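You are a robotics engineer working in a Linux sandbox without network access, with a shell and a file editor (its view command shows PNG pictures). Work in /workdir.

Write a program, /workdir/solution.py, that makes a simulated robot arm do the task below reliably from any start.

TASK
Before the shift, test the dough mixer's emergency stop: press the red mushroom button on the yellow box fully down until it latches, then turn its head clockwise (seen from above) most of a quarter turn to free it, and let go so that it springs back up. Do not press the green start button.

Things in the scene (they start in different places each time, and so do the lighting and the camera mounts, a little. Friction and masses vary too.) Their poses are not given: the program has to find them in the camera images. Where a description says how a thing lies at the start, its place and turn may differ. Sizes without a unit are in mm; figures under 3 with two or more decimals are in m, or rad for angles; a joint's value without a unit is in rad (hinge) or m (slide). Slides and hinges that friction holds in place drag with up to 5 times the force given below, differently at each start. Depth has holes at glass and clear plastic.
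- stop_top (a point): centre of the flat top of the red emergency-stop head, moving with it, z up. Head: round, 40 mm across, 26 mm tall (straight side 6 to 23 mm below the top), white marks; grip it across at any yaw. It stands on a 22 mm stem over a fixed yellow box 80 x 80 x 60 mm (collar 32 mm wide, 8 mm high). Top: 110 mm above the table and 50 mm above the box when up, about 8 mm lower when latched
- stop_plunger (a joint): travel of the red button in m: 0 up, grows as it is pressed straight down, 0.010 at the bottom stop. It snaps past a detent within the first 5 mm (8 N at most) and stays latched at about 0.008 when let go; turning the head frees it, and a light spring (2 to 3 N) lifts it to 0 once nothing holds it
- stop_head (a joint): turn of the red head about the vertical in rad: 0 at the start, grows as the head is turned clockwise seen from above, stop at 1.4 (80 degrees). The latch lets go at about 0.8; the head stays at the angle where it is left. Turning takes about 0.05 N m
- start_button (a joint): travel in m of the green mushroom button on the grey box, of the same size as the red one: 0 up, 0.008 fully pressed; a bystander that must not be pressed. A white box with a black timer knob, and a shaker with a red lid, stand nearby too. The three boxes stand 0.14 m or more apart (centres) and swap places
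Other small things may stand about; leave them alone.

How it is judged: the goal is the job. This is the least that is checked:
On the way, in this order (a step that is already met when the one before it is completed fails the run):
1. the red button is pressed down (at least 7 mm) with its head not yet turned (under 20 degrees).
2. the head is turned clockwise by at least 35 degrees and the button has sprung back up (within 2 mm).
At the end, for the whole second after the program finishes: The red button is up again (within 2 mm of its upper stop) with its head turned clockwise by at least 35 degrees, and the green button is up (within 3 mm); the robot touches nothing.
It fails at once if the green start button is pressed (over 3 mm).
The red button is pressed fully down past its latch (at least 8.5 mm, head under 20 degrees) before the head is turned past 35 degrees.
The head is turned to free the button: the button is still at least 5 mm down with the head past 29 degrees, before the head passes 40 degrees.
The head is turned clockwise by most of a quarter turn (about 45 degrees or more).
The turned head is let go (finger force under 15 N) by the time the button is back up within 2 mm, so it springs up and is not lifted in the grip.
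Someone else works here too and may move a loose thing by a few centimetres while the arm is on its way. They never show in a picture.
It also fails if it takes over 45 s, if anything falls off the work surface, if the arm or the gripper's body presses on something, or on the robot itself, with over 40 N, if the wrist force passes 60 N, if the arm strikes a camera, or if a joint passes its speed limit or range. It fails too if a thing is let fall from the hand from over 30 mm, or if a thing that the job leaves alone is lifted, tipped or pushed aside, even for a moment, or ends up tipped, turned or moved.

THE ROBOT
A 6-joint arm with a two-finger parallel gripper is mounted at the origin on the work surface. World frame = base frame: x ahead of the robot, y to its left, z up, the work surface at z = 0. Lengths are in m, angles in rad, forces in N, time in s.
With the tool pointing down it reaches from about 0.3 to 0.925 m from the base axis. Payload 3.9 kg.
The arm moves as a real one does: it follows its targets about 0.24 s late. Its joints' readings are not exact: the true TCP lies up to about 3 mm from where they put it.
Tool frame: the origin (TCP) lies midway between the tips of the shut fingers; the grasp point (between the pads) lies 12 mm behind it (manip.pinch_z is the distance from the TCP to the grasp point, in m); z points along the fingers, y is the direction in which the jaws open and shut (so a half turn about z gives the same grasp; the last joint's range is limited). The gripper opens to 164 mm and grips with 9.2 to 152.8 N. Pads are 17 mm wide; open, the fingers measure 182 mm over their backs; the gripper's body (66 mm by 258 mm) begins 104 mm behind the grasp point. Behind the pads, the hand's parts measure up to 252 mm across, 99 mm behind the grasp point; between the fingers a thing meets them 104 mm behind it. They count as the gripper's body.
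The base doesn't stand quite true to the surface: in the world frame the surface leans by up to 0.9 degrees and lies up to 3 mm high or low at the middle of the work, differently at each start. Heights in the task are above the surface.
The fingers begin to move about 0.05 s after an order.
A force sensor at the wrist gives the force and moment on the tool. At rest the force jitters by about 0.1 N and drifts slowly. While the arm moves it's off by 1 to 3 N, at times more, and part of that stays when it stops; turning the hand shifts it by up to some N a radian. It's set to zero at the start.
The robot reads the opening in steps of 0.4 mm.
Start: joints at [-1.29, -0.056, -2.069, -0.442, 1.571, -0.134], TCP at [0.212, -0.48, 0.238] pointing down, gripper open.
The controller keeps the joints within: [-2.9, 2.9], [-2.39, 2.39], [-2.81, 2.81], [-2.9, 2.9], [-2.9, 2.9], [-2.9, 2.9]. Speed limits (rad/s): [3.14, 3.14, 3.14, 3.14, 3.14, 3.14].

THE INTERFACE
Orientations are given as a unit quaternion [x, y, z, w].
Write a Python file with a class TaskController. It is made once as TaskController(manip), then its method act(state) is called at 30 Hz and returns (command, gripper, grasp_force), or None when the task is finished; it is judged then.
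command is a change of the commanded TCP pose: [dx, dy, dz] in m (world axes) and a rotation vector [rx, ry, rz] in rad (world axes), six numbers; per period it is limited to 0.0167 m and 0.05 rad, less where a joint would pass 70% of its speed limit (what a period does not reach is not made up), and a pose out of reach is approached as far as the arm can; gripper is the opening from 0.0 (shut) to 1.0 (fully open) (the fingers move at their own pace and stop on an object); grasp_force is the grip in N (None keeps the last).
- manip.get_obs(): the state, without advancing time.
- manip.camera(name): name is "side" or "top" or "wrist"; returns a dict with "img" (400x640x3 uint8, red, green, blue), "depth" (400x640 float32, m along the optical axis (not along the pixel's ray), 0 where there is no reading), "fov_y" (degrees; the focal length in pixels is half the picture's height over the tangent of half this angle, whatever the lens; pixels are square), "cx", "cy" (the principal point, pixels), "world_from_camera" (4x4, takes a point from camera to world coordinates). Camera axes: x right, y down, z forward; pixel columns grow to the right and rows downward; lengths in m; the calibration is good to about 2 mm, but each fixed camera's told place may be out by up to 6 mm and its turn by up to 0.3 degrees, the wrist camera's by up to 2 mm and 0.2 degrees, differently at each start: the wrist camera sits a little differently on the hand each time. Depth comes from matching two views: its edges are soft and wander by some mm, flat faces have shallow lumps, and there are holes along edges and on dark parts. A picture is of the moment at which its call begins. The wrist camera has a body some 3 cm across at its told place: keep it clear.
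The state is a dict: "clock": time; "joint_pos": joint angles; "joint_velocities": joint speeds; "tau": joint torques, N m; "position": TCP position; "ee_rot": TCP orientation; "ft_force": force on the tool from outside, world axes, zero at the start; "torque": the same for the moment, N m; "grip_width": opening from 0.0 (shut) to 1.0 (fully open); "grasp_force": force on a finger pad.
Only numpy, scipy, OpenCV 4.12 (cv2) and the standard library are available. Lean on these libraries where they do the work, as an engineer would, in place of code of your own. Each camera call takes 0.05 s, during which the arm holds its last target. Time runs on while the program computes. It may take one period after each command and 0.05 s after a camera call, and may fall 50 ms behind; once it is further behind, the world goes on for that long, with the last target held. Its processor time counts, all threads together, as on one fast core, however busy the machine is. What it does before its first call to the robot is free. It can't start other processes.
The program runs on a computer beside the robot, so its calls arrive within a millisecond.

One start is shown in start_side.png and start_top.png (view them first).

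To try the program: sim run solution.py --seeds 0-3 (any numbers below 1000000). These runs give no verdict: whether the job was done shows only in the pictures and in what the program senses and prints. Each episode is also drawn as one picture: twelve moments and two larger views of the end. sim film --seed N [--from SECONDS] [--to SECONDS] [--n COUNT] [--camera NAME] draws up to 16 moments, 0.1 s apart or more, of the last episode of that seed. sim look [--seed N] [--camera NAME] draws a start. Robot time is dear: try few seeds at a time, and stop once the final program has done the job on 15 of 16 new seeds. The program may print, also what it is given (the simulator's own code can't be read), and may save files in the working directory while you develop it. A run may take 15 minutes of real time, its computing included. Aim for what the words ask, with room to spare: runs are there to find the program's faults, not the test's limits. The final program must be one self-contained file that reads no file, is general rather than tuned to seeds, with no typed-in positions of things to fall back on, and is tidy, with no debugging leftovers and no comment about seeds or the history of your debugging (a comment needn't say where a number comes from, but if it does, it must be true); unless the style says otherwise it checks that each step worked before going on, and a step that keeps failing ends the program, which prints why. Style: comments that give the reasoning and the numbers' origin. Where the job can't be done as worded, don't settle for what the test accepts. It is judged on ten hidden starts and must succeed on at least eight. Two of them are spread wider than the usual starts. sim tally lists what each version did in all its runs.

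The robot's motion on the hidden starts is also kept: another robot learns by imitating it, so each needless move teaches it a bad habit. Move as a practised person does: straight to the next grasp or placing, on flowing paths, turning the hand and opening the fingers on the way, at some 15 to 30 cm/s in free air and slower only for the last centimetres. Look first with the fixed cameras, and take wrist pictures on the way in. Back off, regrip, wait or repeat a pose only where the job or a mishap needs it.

View /workdir/start_side.png

View /workdir/start_top.png

```bash
cd /workdir; ls -la; sim --help; sim run --help; sim look --help; sim film --help; nproc; python3 -c "import numpy,scipy,cv2;print(numpy.__version__,scipy.__version__,cv2.__version__)"
```

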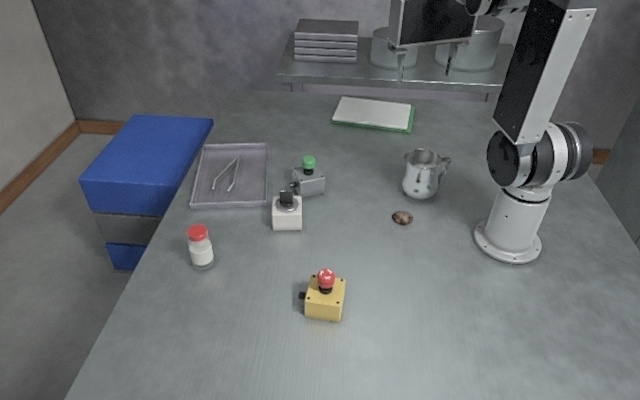

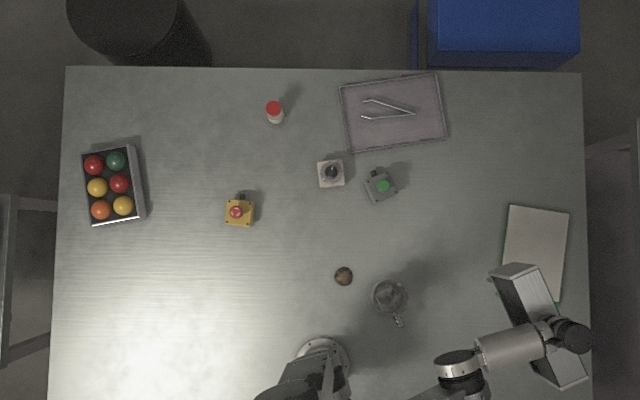

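```text
total 636
drwxr-xr-x  3 agent agent   4096 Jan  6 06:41 .
drwxr-xr-x 23 root  root    4096 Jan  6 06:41 ..
drwxr-xr-x  2 agent agent   4096 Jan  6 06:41 pics
-rw-r--r--  1 agent agent 311890 Jan  1  1970 start_side.png
-rw-r--r--  1 agent agent 323506 Jan  1  1970 start_top.png
usage: sim [-h] {run,look,film,tally} ...

positional arguments:
  {run,look,film,tally}

options:
  -h, --help            show this help message and exit
usage: sim run [-h] [--seeds SEEDS] [--film] program

positional arguments:
  program

options:
  -h, --help     show this help message and exit
  --seeds SEEDS
  --film
usage: sim look [-h] [--seed SEED] [--camera CAMERA]

options:
  -h, --help       show this help message and exit
  --seed SEED
  --camera CAMERA
usage: sim film [-h] [--seed SEED] [--from START] [--to STOP] [--n N]
                [--camera CAMERA]

options:
  -h, --help       show this help message and exit
  --seed SEED
  --from START
  --to STOP
  --n N
  --camera CAMERA
4
2.3.5 1.16.1 4.12.0
```

```bash
cd /workdir; mkdir -p dev; cat > dev/cap.py <<'E'
import numpy as np, pickle, time, os
class TaskController:
    def __init__(s, m):
        s.m=m
    def act(s, st):
        d={n:s.m.camera(n) for n in ("top","side","wrist")}
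        d['st']=st
        k=len([f for f in os.listdir('/workdir/dev') if f.startswith('cap_')])
        pickle.dump(d,open(f'/workdir/dev/cap_{k}.pkl','wb'))
        if k==0:
            np.set_printoptions(precision=4,suppress=True)
            print(st, s.m.pinch_z, dir(s.m))
            for n in ("top","side","wrist"): print(n,{a:b for a,b in d[n].items() if a not in('img','depth')})
        return None
E
sim run dev/cap.py --seeds 0-7; ls dev pics
```

```text
seed 0: ran (1.45 s)
  peaks (forces smoothed over 0.04 s; joint_speed as a share of its limit): {'wrist_N': 0.05, 'joint_speed': 0.0}
seed 1: ran (1.45 s)
  peaks (forces smoothed over 0.04 s; joint_speed as a share of its limit): {'wrist_N': 0.03, 'joint_speed': 0.0}
seed 2: ran (1.45 s)
  peaks (forces smoothed over 0.04 s; joint_speed as a share of its limit): {'wrist_N': 0.08, 'joint_speed': 0.0}
seed 3: ran (1.45 s)
  peaks (forces smoothed over 0.04 s; joint_speed as a share of its limit): {'wrist_N': 0.04, 'joint_speed': 0.0}
  printed:
    {'clock': 0.0, 'joint_pos': array([-1.2902, -0.0562, -2.0696, -0.4414,  1.5709, -0.1342]), 'joint_velocities': array([-0.0005,  0.    ,  0.0004,  0.0006, -0.0006, -0.0009]), 'tau': array([ -0.4043, -31.086 ,  29.5604,  -7.7989,  -0.032 ,  -0.0021]), 'position': array([ 0.2115, -0.4801,  0.238 ]), 'ee_rot': array([ 0.8376, -0.5463, -0.0004, -0.0004]), 'ft_force': array([0., 0., 0.]), 'torque': array([-0.0067,  0.001 ,  0.0051]), 'grasp_force': 0.0, 'grip_width': 0.9994879921979763} 0.0115 ['MotionError', '__class__', '__delattr__', '__dict__', '__dir__', '__doc__', '__eq__', '__format__', '__ge__', '__getattribute__', '__getstate__', '__gt__', '__hash__', '__init__', '__init_subclass__', '__le__', '__lt__', '__module__', '__ne__', '__new__', '__reduce__', '__reduce_ex__', '__repr__', '__setattr__', '__sizeof__', '__str__', '__subclasshook__', '__weakref__', 'camera', 'get_obs', 'pinch_z']
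    top {'fov_y': 46.050889767230366, 'cx': 323.85188323583395, 'cy': 193.28120460309, 'world_from_camera': array([[ 0.0235, -0.9967,  0.0779,  0.3871],
           [-0.9997, -0.0227,  0.0118,  0.0084],
           [-0.01  , -0.0782, -0.9969,  1.5312],
           [ 0.    ,  0.    ,  0.    ,  1.    ]])}
    side {'fov_y': 48.63732076137625, 'cx': 318.1796561307631, 'cy': 205.10648781278294, 'world_from_camera': array([[-0.9946, -0.0563,  0.0875,  0.4046],
           [-0.1038,  0.5977, -0.795 ,  0.9156],
           [-0.0075, -0.7997, -0.6003,  0.7991],
           [ 0.    ,  0.    ,  0.    ,  1.    ]])}
    wrist {'fov_y': 69.39767197804397, 'cx': 320.823558348556, 'cy': 199.83888542445993, 'world_from_camera': array([[-0.9156, -0.3924, -0.0874,  0.2628],
           [-0.4021,  0.8937,  0.1993, -0.54  ],
           [-0.0001,  0.2176, -0.976 ,  0.4718],
           [ 0.    ,  0.    ,  0.    ,  1.    ]])}
seed 4: ran (1.45 s)
  peaks (forces smoothed over 0.04 s; joint_speed as a share of its limit): {'wrist_N': 0.05, 'joint_speed': 0.0}
seed 5: ran (1.45 s)
  peaks (forces smoothed over 0.04 s; joint_speed as a share of its limit): {'wrist_N': 0.04, 'joint_speed': 0.0}
seed 6: ran (1.45 s)
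  peaks (forces smoothed over 0.04 s; joint_speed as a share of its limit): {'wrist_N': 0.06, 'joint_speed': 0.0}
seed 7: ran (1.45 s)
  peaks (forces smoothed over 0.04 s; joint_speed as a share of its limit): {'wrist_N': 0.03, 'joint_speed': 0.0}
8 run
dev:
cap.py
cap_0.pkl
cap_1.pkl
cap_2.pkl
cap_3.pkl
cap_4.pkl
cap_5.pkl
cap_6.pkl
cap_7.pkl

pics:
```

```bash
cd /workdir; cat > dev/v.py <<'E'
import pickle,cv2,numpy as np
from scipy.spatial.transform import Rotation as R
np.set_printoptions(precision=4,suppress=True)
D=[pickle.load(open(f'dev/cap_{k}.pkl','rb')) for k in range(8)]
for n in('top','side'):
    im=np.vstack([np.hstack([D[2*r+c][n]['img'] for c in range(2)]) for r in range(4)])
    cv2.imwrite(f'dev/{n}.png',im[...,::-1])
cv2.imwrite('dev/w.png',D[0]['wrist']['img'][...,::-1])
for d in D:
    T=np.eye(4);T[:3,:3]=R.from_quat(d['st']['ee_rot']).as_matrix();T[:3,3]=d['st']['position']
    print((np.linalg.inv(T)@d['wrist']['world_from_camera'])[:3].ravel(), d['wrist']['fov_y'], d['top']['world_from_camera'][:3,3], d['side']['world_from_camera'][:3,3])
E
python3 dev/v.py
```

View /workdir/dev/top.png

View /workdir/dev/side.png

View /workdir/dev/w.png

```text
[-0.0011 -0.9763 -0.2165  0.0753  1.     -0.0011 -0.0001 -0.0228 -0.0001
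 -0.2165  0.9763 -0.2339] 69.39767197804397 [0.3871 0.0084 1.5312] [0.4046 0.9156 0.7991]
[-0.001  -0.9763 -0.2165  0.0753  1.     -0.001  -0.0002 -0.0228 -0.
 -0.2165  0.9763 -0.2339] 69.39767197804397 [0.3918 0.0151 1.5358] [0.431  0.9042 0.8446]
[-0.001  -0.9763 -0.2165  0.0753  1.     -0.001  -0.0002 -0.0229 -0.0001
 -0.2165  0.9763 -0.2339] 69.39767197804397 [0.4036 0.0158 1.531 ] [0.4463 0.9105 0.814 ]
[-0.0011 -0.9763 -0.2165  0.0753  1.     -0.0011 -0.0002 -0.0229 -0.
 -0.2165  0.9763 -0.2338] 69.39767197804397 [ 0.4034 -0.0083  1.5106] [0.4371 0.8885 0.8085]
[-0.0011 -0.9763 -0.2166  0.0753  1.     -0.0011 -0.0002 -0.0228 -0.0001
 -0.2166  0.9763 -0.2339] 69.39767197804397 [0.3968 0.0062 1.5187] [0.4187 0.8967 0.8285]
[-0.0011 -0.9763 -0.2165  0.0753  1.     -0.001  -0.0002 -0.0229 -0.0001
 -0.2165  0.9763 -0.2339] 69.39767197804397 [ 0.3731 -0.0127  1.5127] [0.4134 0.8815 0.8295]
[-0.0011 -0.9763 -0.2165  0.0753  1.     -0.001  -0.0002 -0.0228 -0.0001
 -0.2165  0.9763 -0.2339] 69.39767197804397 [0.4007 0.0063 1.5348] [0.4588 0.8838 0.8294]
[-0.001  -0.9763 -0.2165  0.0753  1.     -0.0009 -0.0002 -0.0229 -0.
 -0.2165  0.9763 -0.2339] 69.39767197804397 [ 0.4396 -0.0041  1.525 ] [0.4458 0.8951 0.8174]
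```

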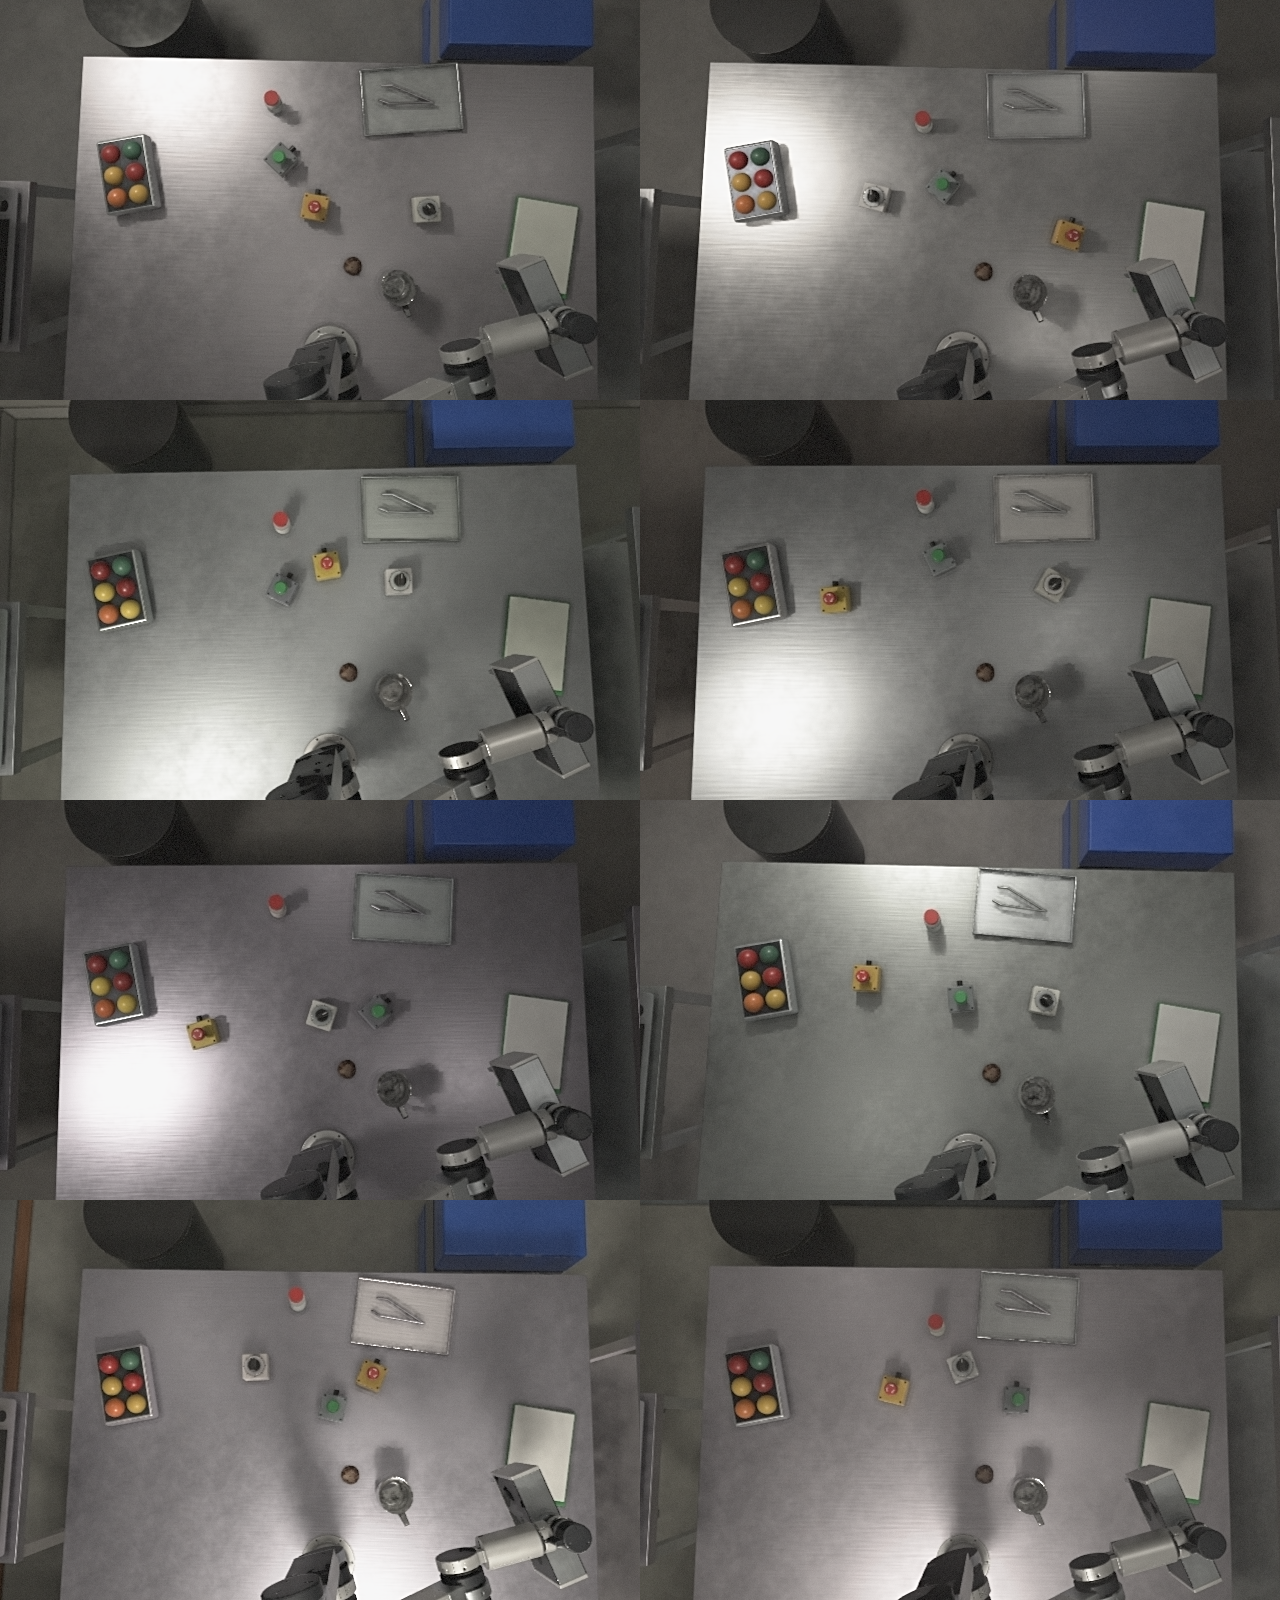

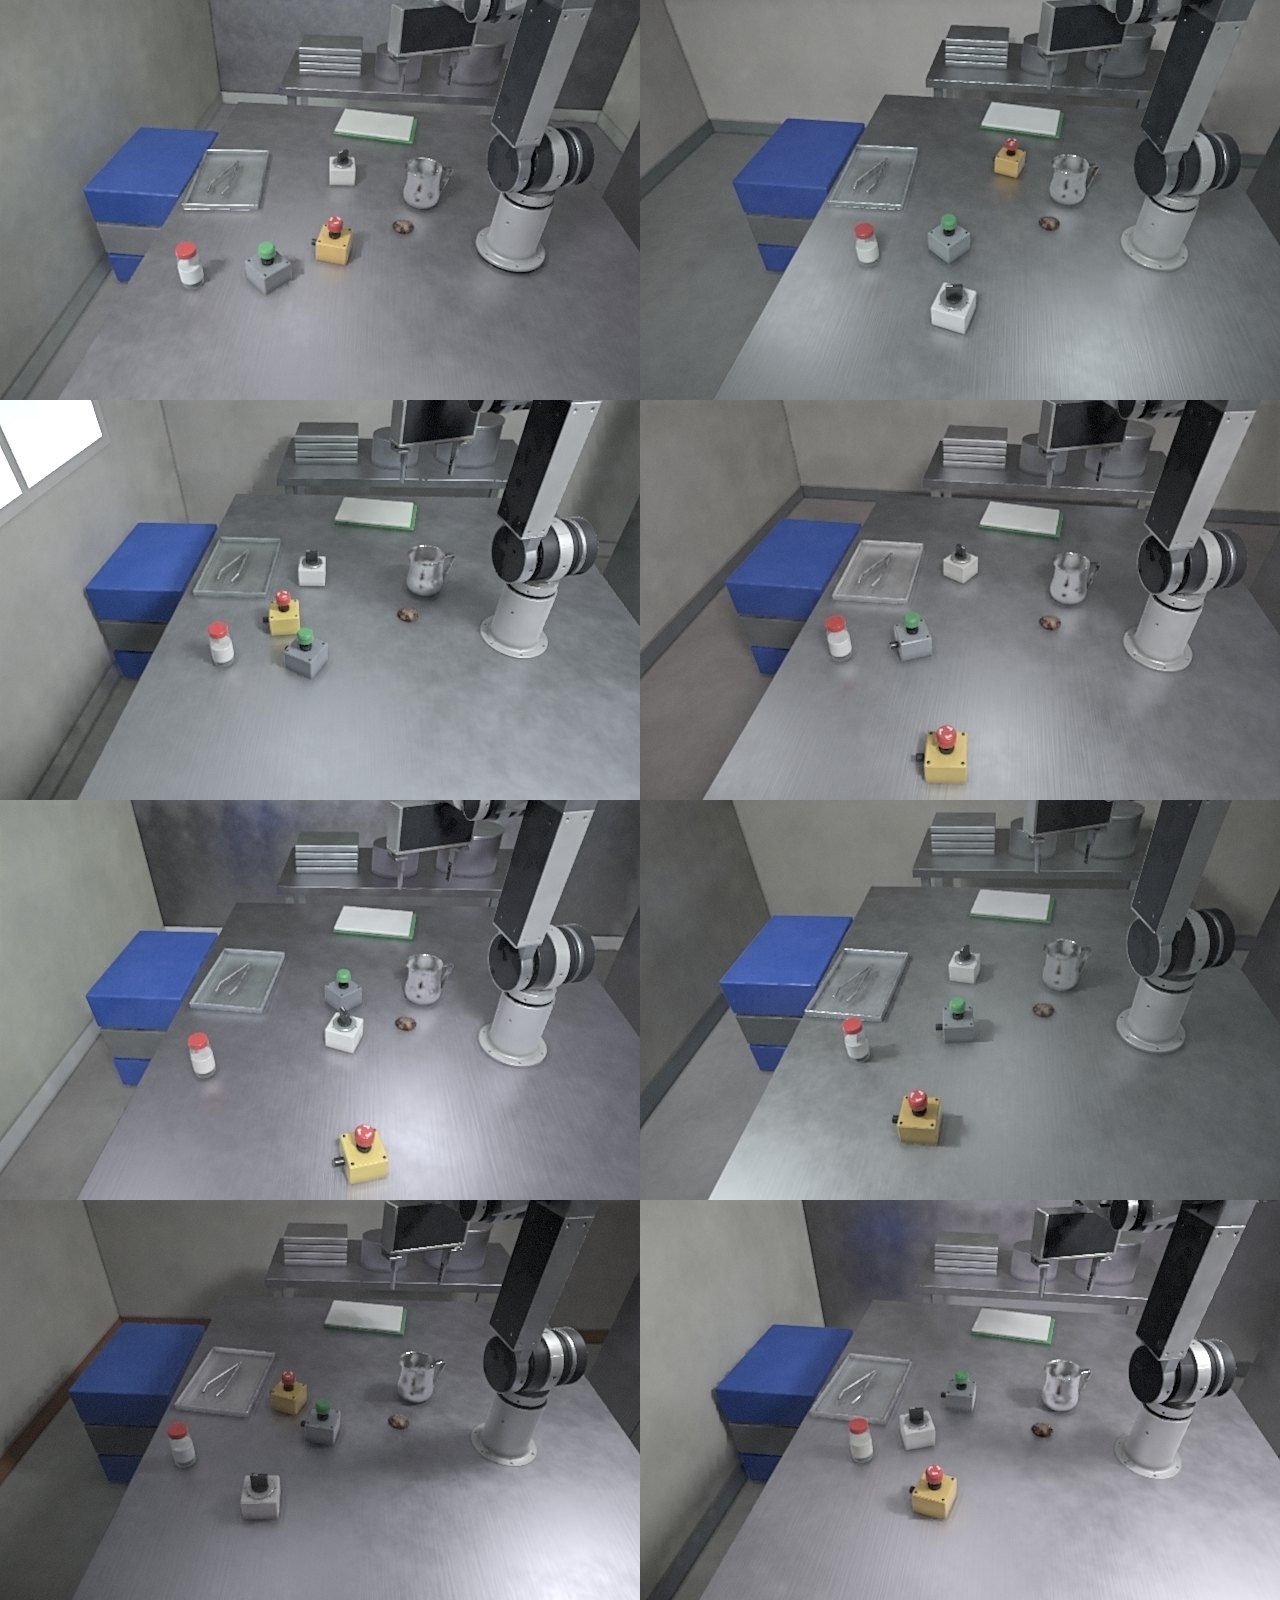

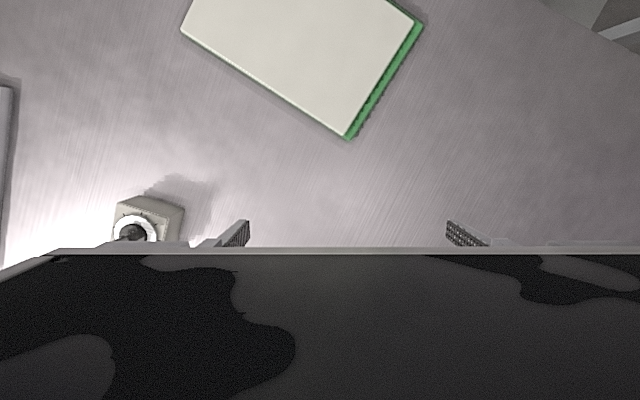

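```bash
cd /workdir; cat > dev/p.py <<'E'
import pickle,cv2,numpy as np
np.set_printoptions(precision=4,suppress=True,linewidth=150)
D=[pickle.load(open(f'dev/cap_{k}.pkl','rb')) for k in range(8)]
def cloud(c):
    f=200/np.tan(np.radians(c['fov_y'])/2); v,u=np.mgrid[:400,:640]
    P=np.dstack([(u-c['cx'])/f,(v-c['cy'])/f,np.ones(u.shape)])*c['depth'][...,None]
    T=c['world_from_camera']; return P@T[:3,:3].T+T[:3,3]
crops=[]
for d in D:
  row=[]
  for n in('top','side'):
    c=d[n];P=cloud(c);hsv=cv2.cvtColor(c['img'],cv2.COLOR_RGB2HSV);H,S,V=cv2.split(hsv)
    red=((H<8)|(H>168))&(S>100)&(V>45); yel=(H>12)&(H<36)&(S>90)&(V>50)
    k,L,st,ce=cv2.connectedComponentsWithStats(cv2.morphologyEx(red.astype('u1'),cv2.MORPH_CLOSE,np.ones((3,3))))
    for i in range(1,k):
        if st[i,4]<25: continue
        m=(L==i)&(c['depth']>0)
        if not m.any(): print('nodepth');continue
        p=np.median(P[m],0); near=(np.linalg.norm(P[...,:2]-p[:2],axis=2)<0.05)&yel
        print(n,st[i,4],m.sum(),p,np.median(hsv[m],0),near.sum(),np.median(P[near],0) if near.any() else '',np.median(hsv[near],0) if near.any() else '')
        if near.sum()>150 and p[2]>.08:
            u,v=ce[i].astype(int); im=np.pad(c['img'],((30,30),(30,30),(0,0)))[v:v+60,u:u+60]; z=np.pad(P[...,2]*(c['depth']>0),30)[v:v+60,u:u+60]
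            row+=[cv2.resize(im[...,::-1],(240,240),interpolation=0),cv2.resize(cv2.applyColorMap(np.clip(z/.13*255,0,255).astype('u1'),2),(240,240),interpolation=0)]
  print()
  if len(row)==4:crops.append(np.hstack(row))
cv2.imwrite('dev/c.png',np.vstack(crops[:5]))
E
python3 dev/p.py
```

View /workdir/dev/c.png

```text
top 154 154 [0.7873 0.194  0.1181] [  2.  128.5 149. ] 0  
top 248 246 [0.6083 0.6921 0.0879] [  2. 140. 111.] 55 [0.5676 0.6883 0.0741] [ 19. 112. 127.]
top 264 264 [0.5531 0.6126 0.0861] [  2. 138. 110.] 84 [0.5148 0.6161 0.0701] [ 19.  117.5 100. ]
top 74 74 [0.4587 0.0537 0.113 ] [  4.  129.5 133.5] 485 [0.4597 0.0501 0.0607] [ 19. 128. 150.]
side 156 155 [0.458  0.0739 0.1032] [  0. 117. 172.] 771 [0.4603 0.0944 0.0554] [ 20. 105. 200.]
side 239 231 [0.7872 0.2051 0.1134] [  0. 127. 205.] 0  

top 158 158 [0.7503 0.1322 0.1167] [  1.  137.  122.5] 0  
top 240 239 [0.6153 0.6974 0.0961] [  1. 148. 109.] 30 [0.5708 0.6875 0.089 ] [ 18.  123.5 133. ]
top 251 248 [0.5609 0.6171 0.0935] [  1. 146. 110.] 35 [0.5189 0.613  0.0856] [ 18. 122. 121.]
top 81 81 [ 0.3982 -0.3274  0.1083] [  3. 135. 101.] 513 [ 0.4011 -0.3172  0.0598] [ 18. 129. 121.]
side 75 69 [ 0.3995 -0.3108  0.0908] [  1. 117. 132.] 520 [ 0.4058 -0.2901  0.0423] [ 20. 107. 166.]
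side 188 185 [0.7479 0.1441 0.1109] [  0. 124. 164.] 0  

top 161 157 [0.7482 0.1458 0.1013] [  1. 146. 150.] 0  
top 72 72 [0.6098 0.0038 0.1021] [  4.  139.  151.5] 496 [0.602  0.0041 0.0534] [ 23. 129. 168.]
top 278 275 [0.6009 0.7106 0.0737] [  2. 134.  99.] 54 [0.5604 0.7032 0.0662] [ 23. 121.  99.]
top 287 287 [0.5467 0.6299 0.0765] [  2. 133. 103.] 88 [0.5093 0.6409 0.0678] [ 22. 129.  94.]
side 137 136 [0.614  0.0069 0.0997] [  0.  119.5 182. ] 630 [0.611  0.0288 0.0523] [ 24. 101. 185.]
side 214 204 [0.7537 0.1418 0.1019] [  0. 131. 203.] 0  

top 173 172 [0.8125 0.1216 0.1184] [  1.  148.5 111. ] 0  
top 276 276 [0.6134 0.6987 0.0953] [  2. 136.  90.] 50 [0.5718 0.691  0.0862] [ 21. 126.  83.]
top 293 292 [0.5601 0.6188 0.0933] [  2.  136.   89.5] 70 [0.5217 0.6254 0.0825] [ 20.  122.5  72. ]
top 70 68 [0.5084 0.3978 0.1199] [  4.  130.5 124. ] 549 [0.5058 0.388  0.0711] [ 22. 124. 128.]
side 226 212 [0.8053 0.1277 0.1048] [  0. 134. 176.] 0  
side 275 274 [0.5015 0.4144 0.1085] [  1. 124. 180.] 1290 [0.4995 0.433  0.0608] [ 23.  99. 188.]

top 161 158 [0.7914 0.1459 0.1044] [  1. 142. 117.] 0  
top 254 254 [0.6105 0.7002 0.0813] [  1. 131.  90.] 51 [0.5685 0.6957 0.0743] [ 22. 116.  92.]
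top 262 261 [0.5561 0.6189 0.0834] [  1. 133.  90.] 67 [0.5173 0.6203 0.0747] [ 21. 121.  80.]
top 76 74 [0.3919 0.3793 0.1085] [  3.  120.5 133.5] 488 [0.3943 0.3695 0.0597] [ 22.  110.  142.5]
side 218 214 [0.7887 0.1545 0.1068] [179.  128.  203.5] 0  
side 254 248 [0.392  0.3956 0.1059] [  2. 117. 196.] 916 [0.3897 0.411  0.06  ] [ 24.  94. 218.]

top 154 150 [0.7477 0.1301 0.1149] [  2.  125.  164.5] 0  
top 311 310 [0.6104 0.6946 0.0904] [  1.  140.5 106. ] 45 [0.5676 0.688  0.083 ] [ 20. 113. 122.]
top 327 327 [0.5554 0.6156 0.0891] [  2. 137. 107.] 60 [0.517  0.6186 0.082 ] [ 20.  124.  108.5]
top 86 84 [0.56  0.33  0.118] [  3.5 143.  148. ] 484 [0.5544 0.3222 0.0678] [ 20. 123. 150.]
side 214 198 [0.7478 0.1413 0.1094] [  0. 129. 191.] 0  
side 239 237 [0.5601 0.3494 0.1093] [  1. 124. 152.] 980 [0.557  0.3636 0.0614] [ 22. 101. 139.]

top 161 153 [0.8305 0.1154 0.1031] [  1. 145. 143.] 0  
top 330 328 [0.6096 0.701  0.0744] [  2. 145. 119.] 50 [0.5678 0.6944 0.0653] [ 19. 126. 101.]
top 80 80 [ 0.5877 -0.1227  0.1062] [  4. 133. 138.] 442 [ 0.5816 -0.1204  0.0563] [ 19. 126. 136.]
top 346 345 [0.554  0.6221 0.0745] [  2. 144. 120.] 73 [0.5154 0.6209 0.0677] [ 19. 132.  96.]
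side 103 102 [ 0.5898 -0.1132  0.1015] [  3. 115.  89.] 534 [ 0.5894 -0.0981  0.0556] [20. 99. 99.]
side 216 207 [0.8298 0.1197 0.1037] [178. 127. 129.] 0  

top 152 152 [0.7416 0.0888 0.1126] [  1. 129. 118.] 0  
top 303 301 [0.6051 0.6963 0.0835] [  2. 131.  95.] 56 [0.5632 0.6894 0.0716] [ 19.  127.   93.5]
top 300 299 [0.552  0.6176 0.0836] [  2. 127.  97.] 68 [0.5118 0.6202 0.0759] [ 18.  125.5  97. ]
top 76 75 [0.5342 0.2179 0.118 ] [  3. 128. 139.] 438 [0.5342 0.2106 0.0657] [ 19. 121. 153.]
side 202 201 [0.7411 0.1014 0.1122] [178. 128. 161.] 0  
side 208 208 [0.537  0.2417 0.109 ] [  1. 118. 160.] 964 [0.5377 0.2612 0.0628] [ 20. 101. 149.]
```

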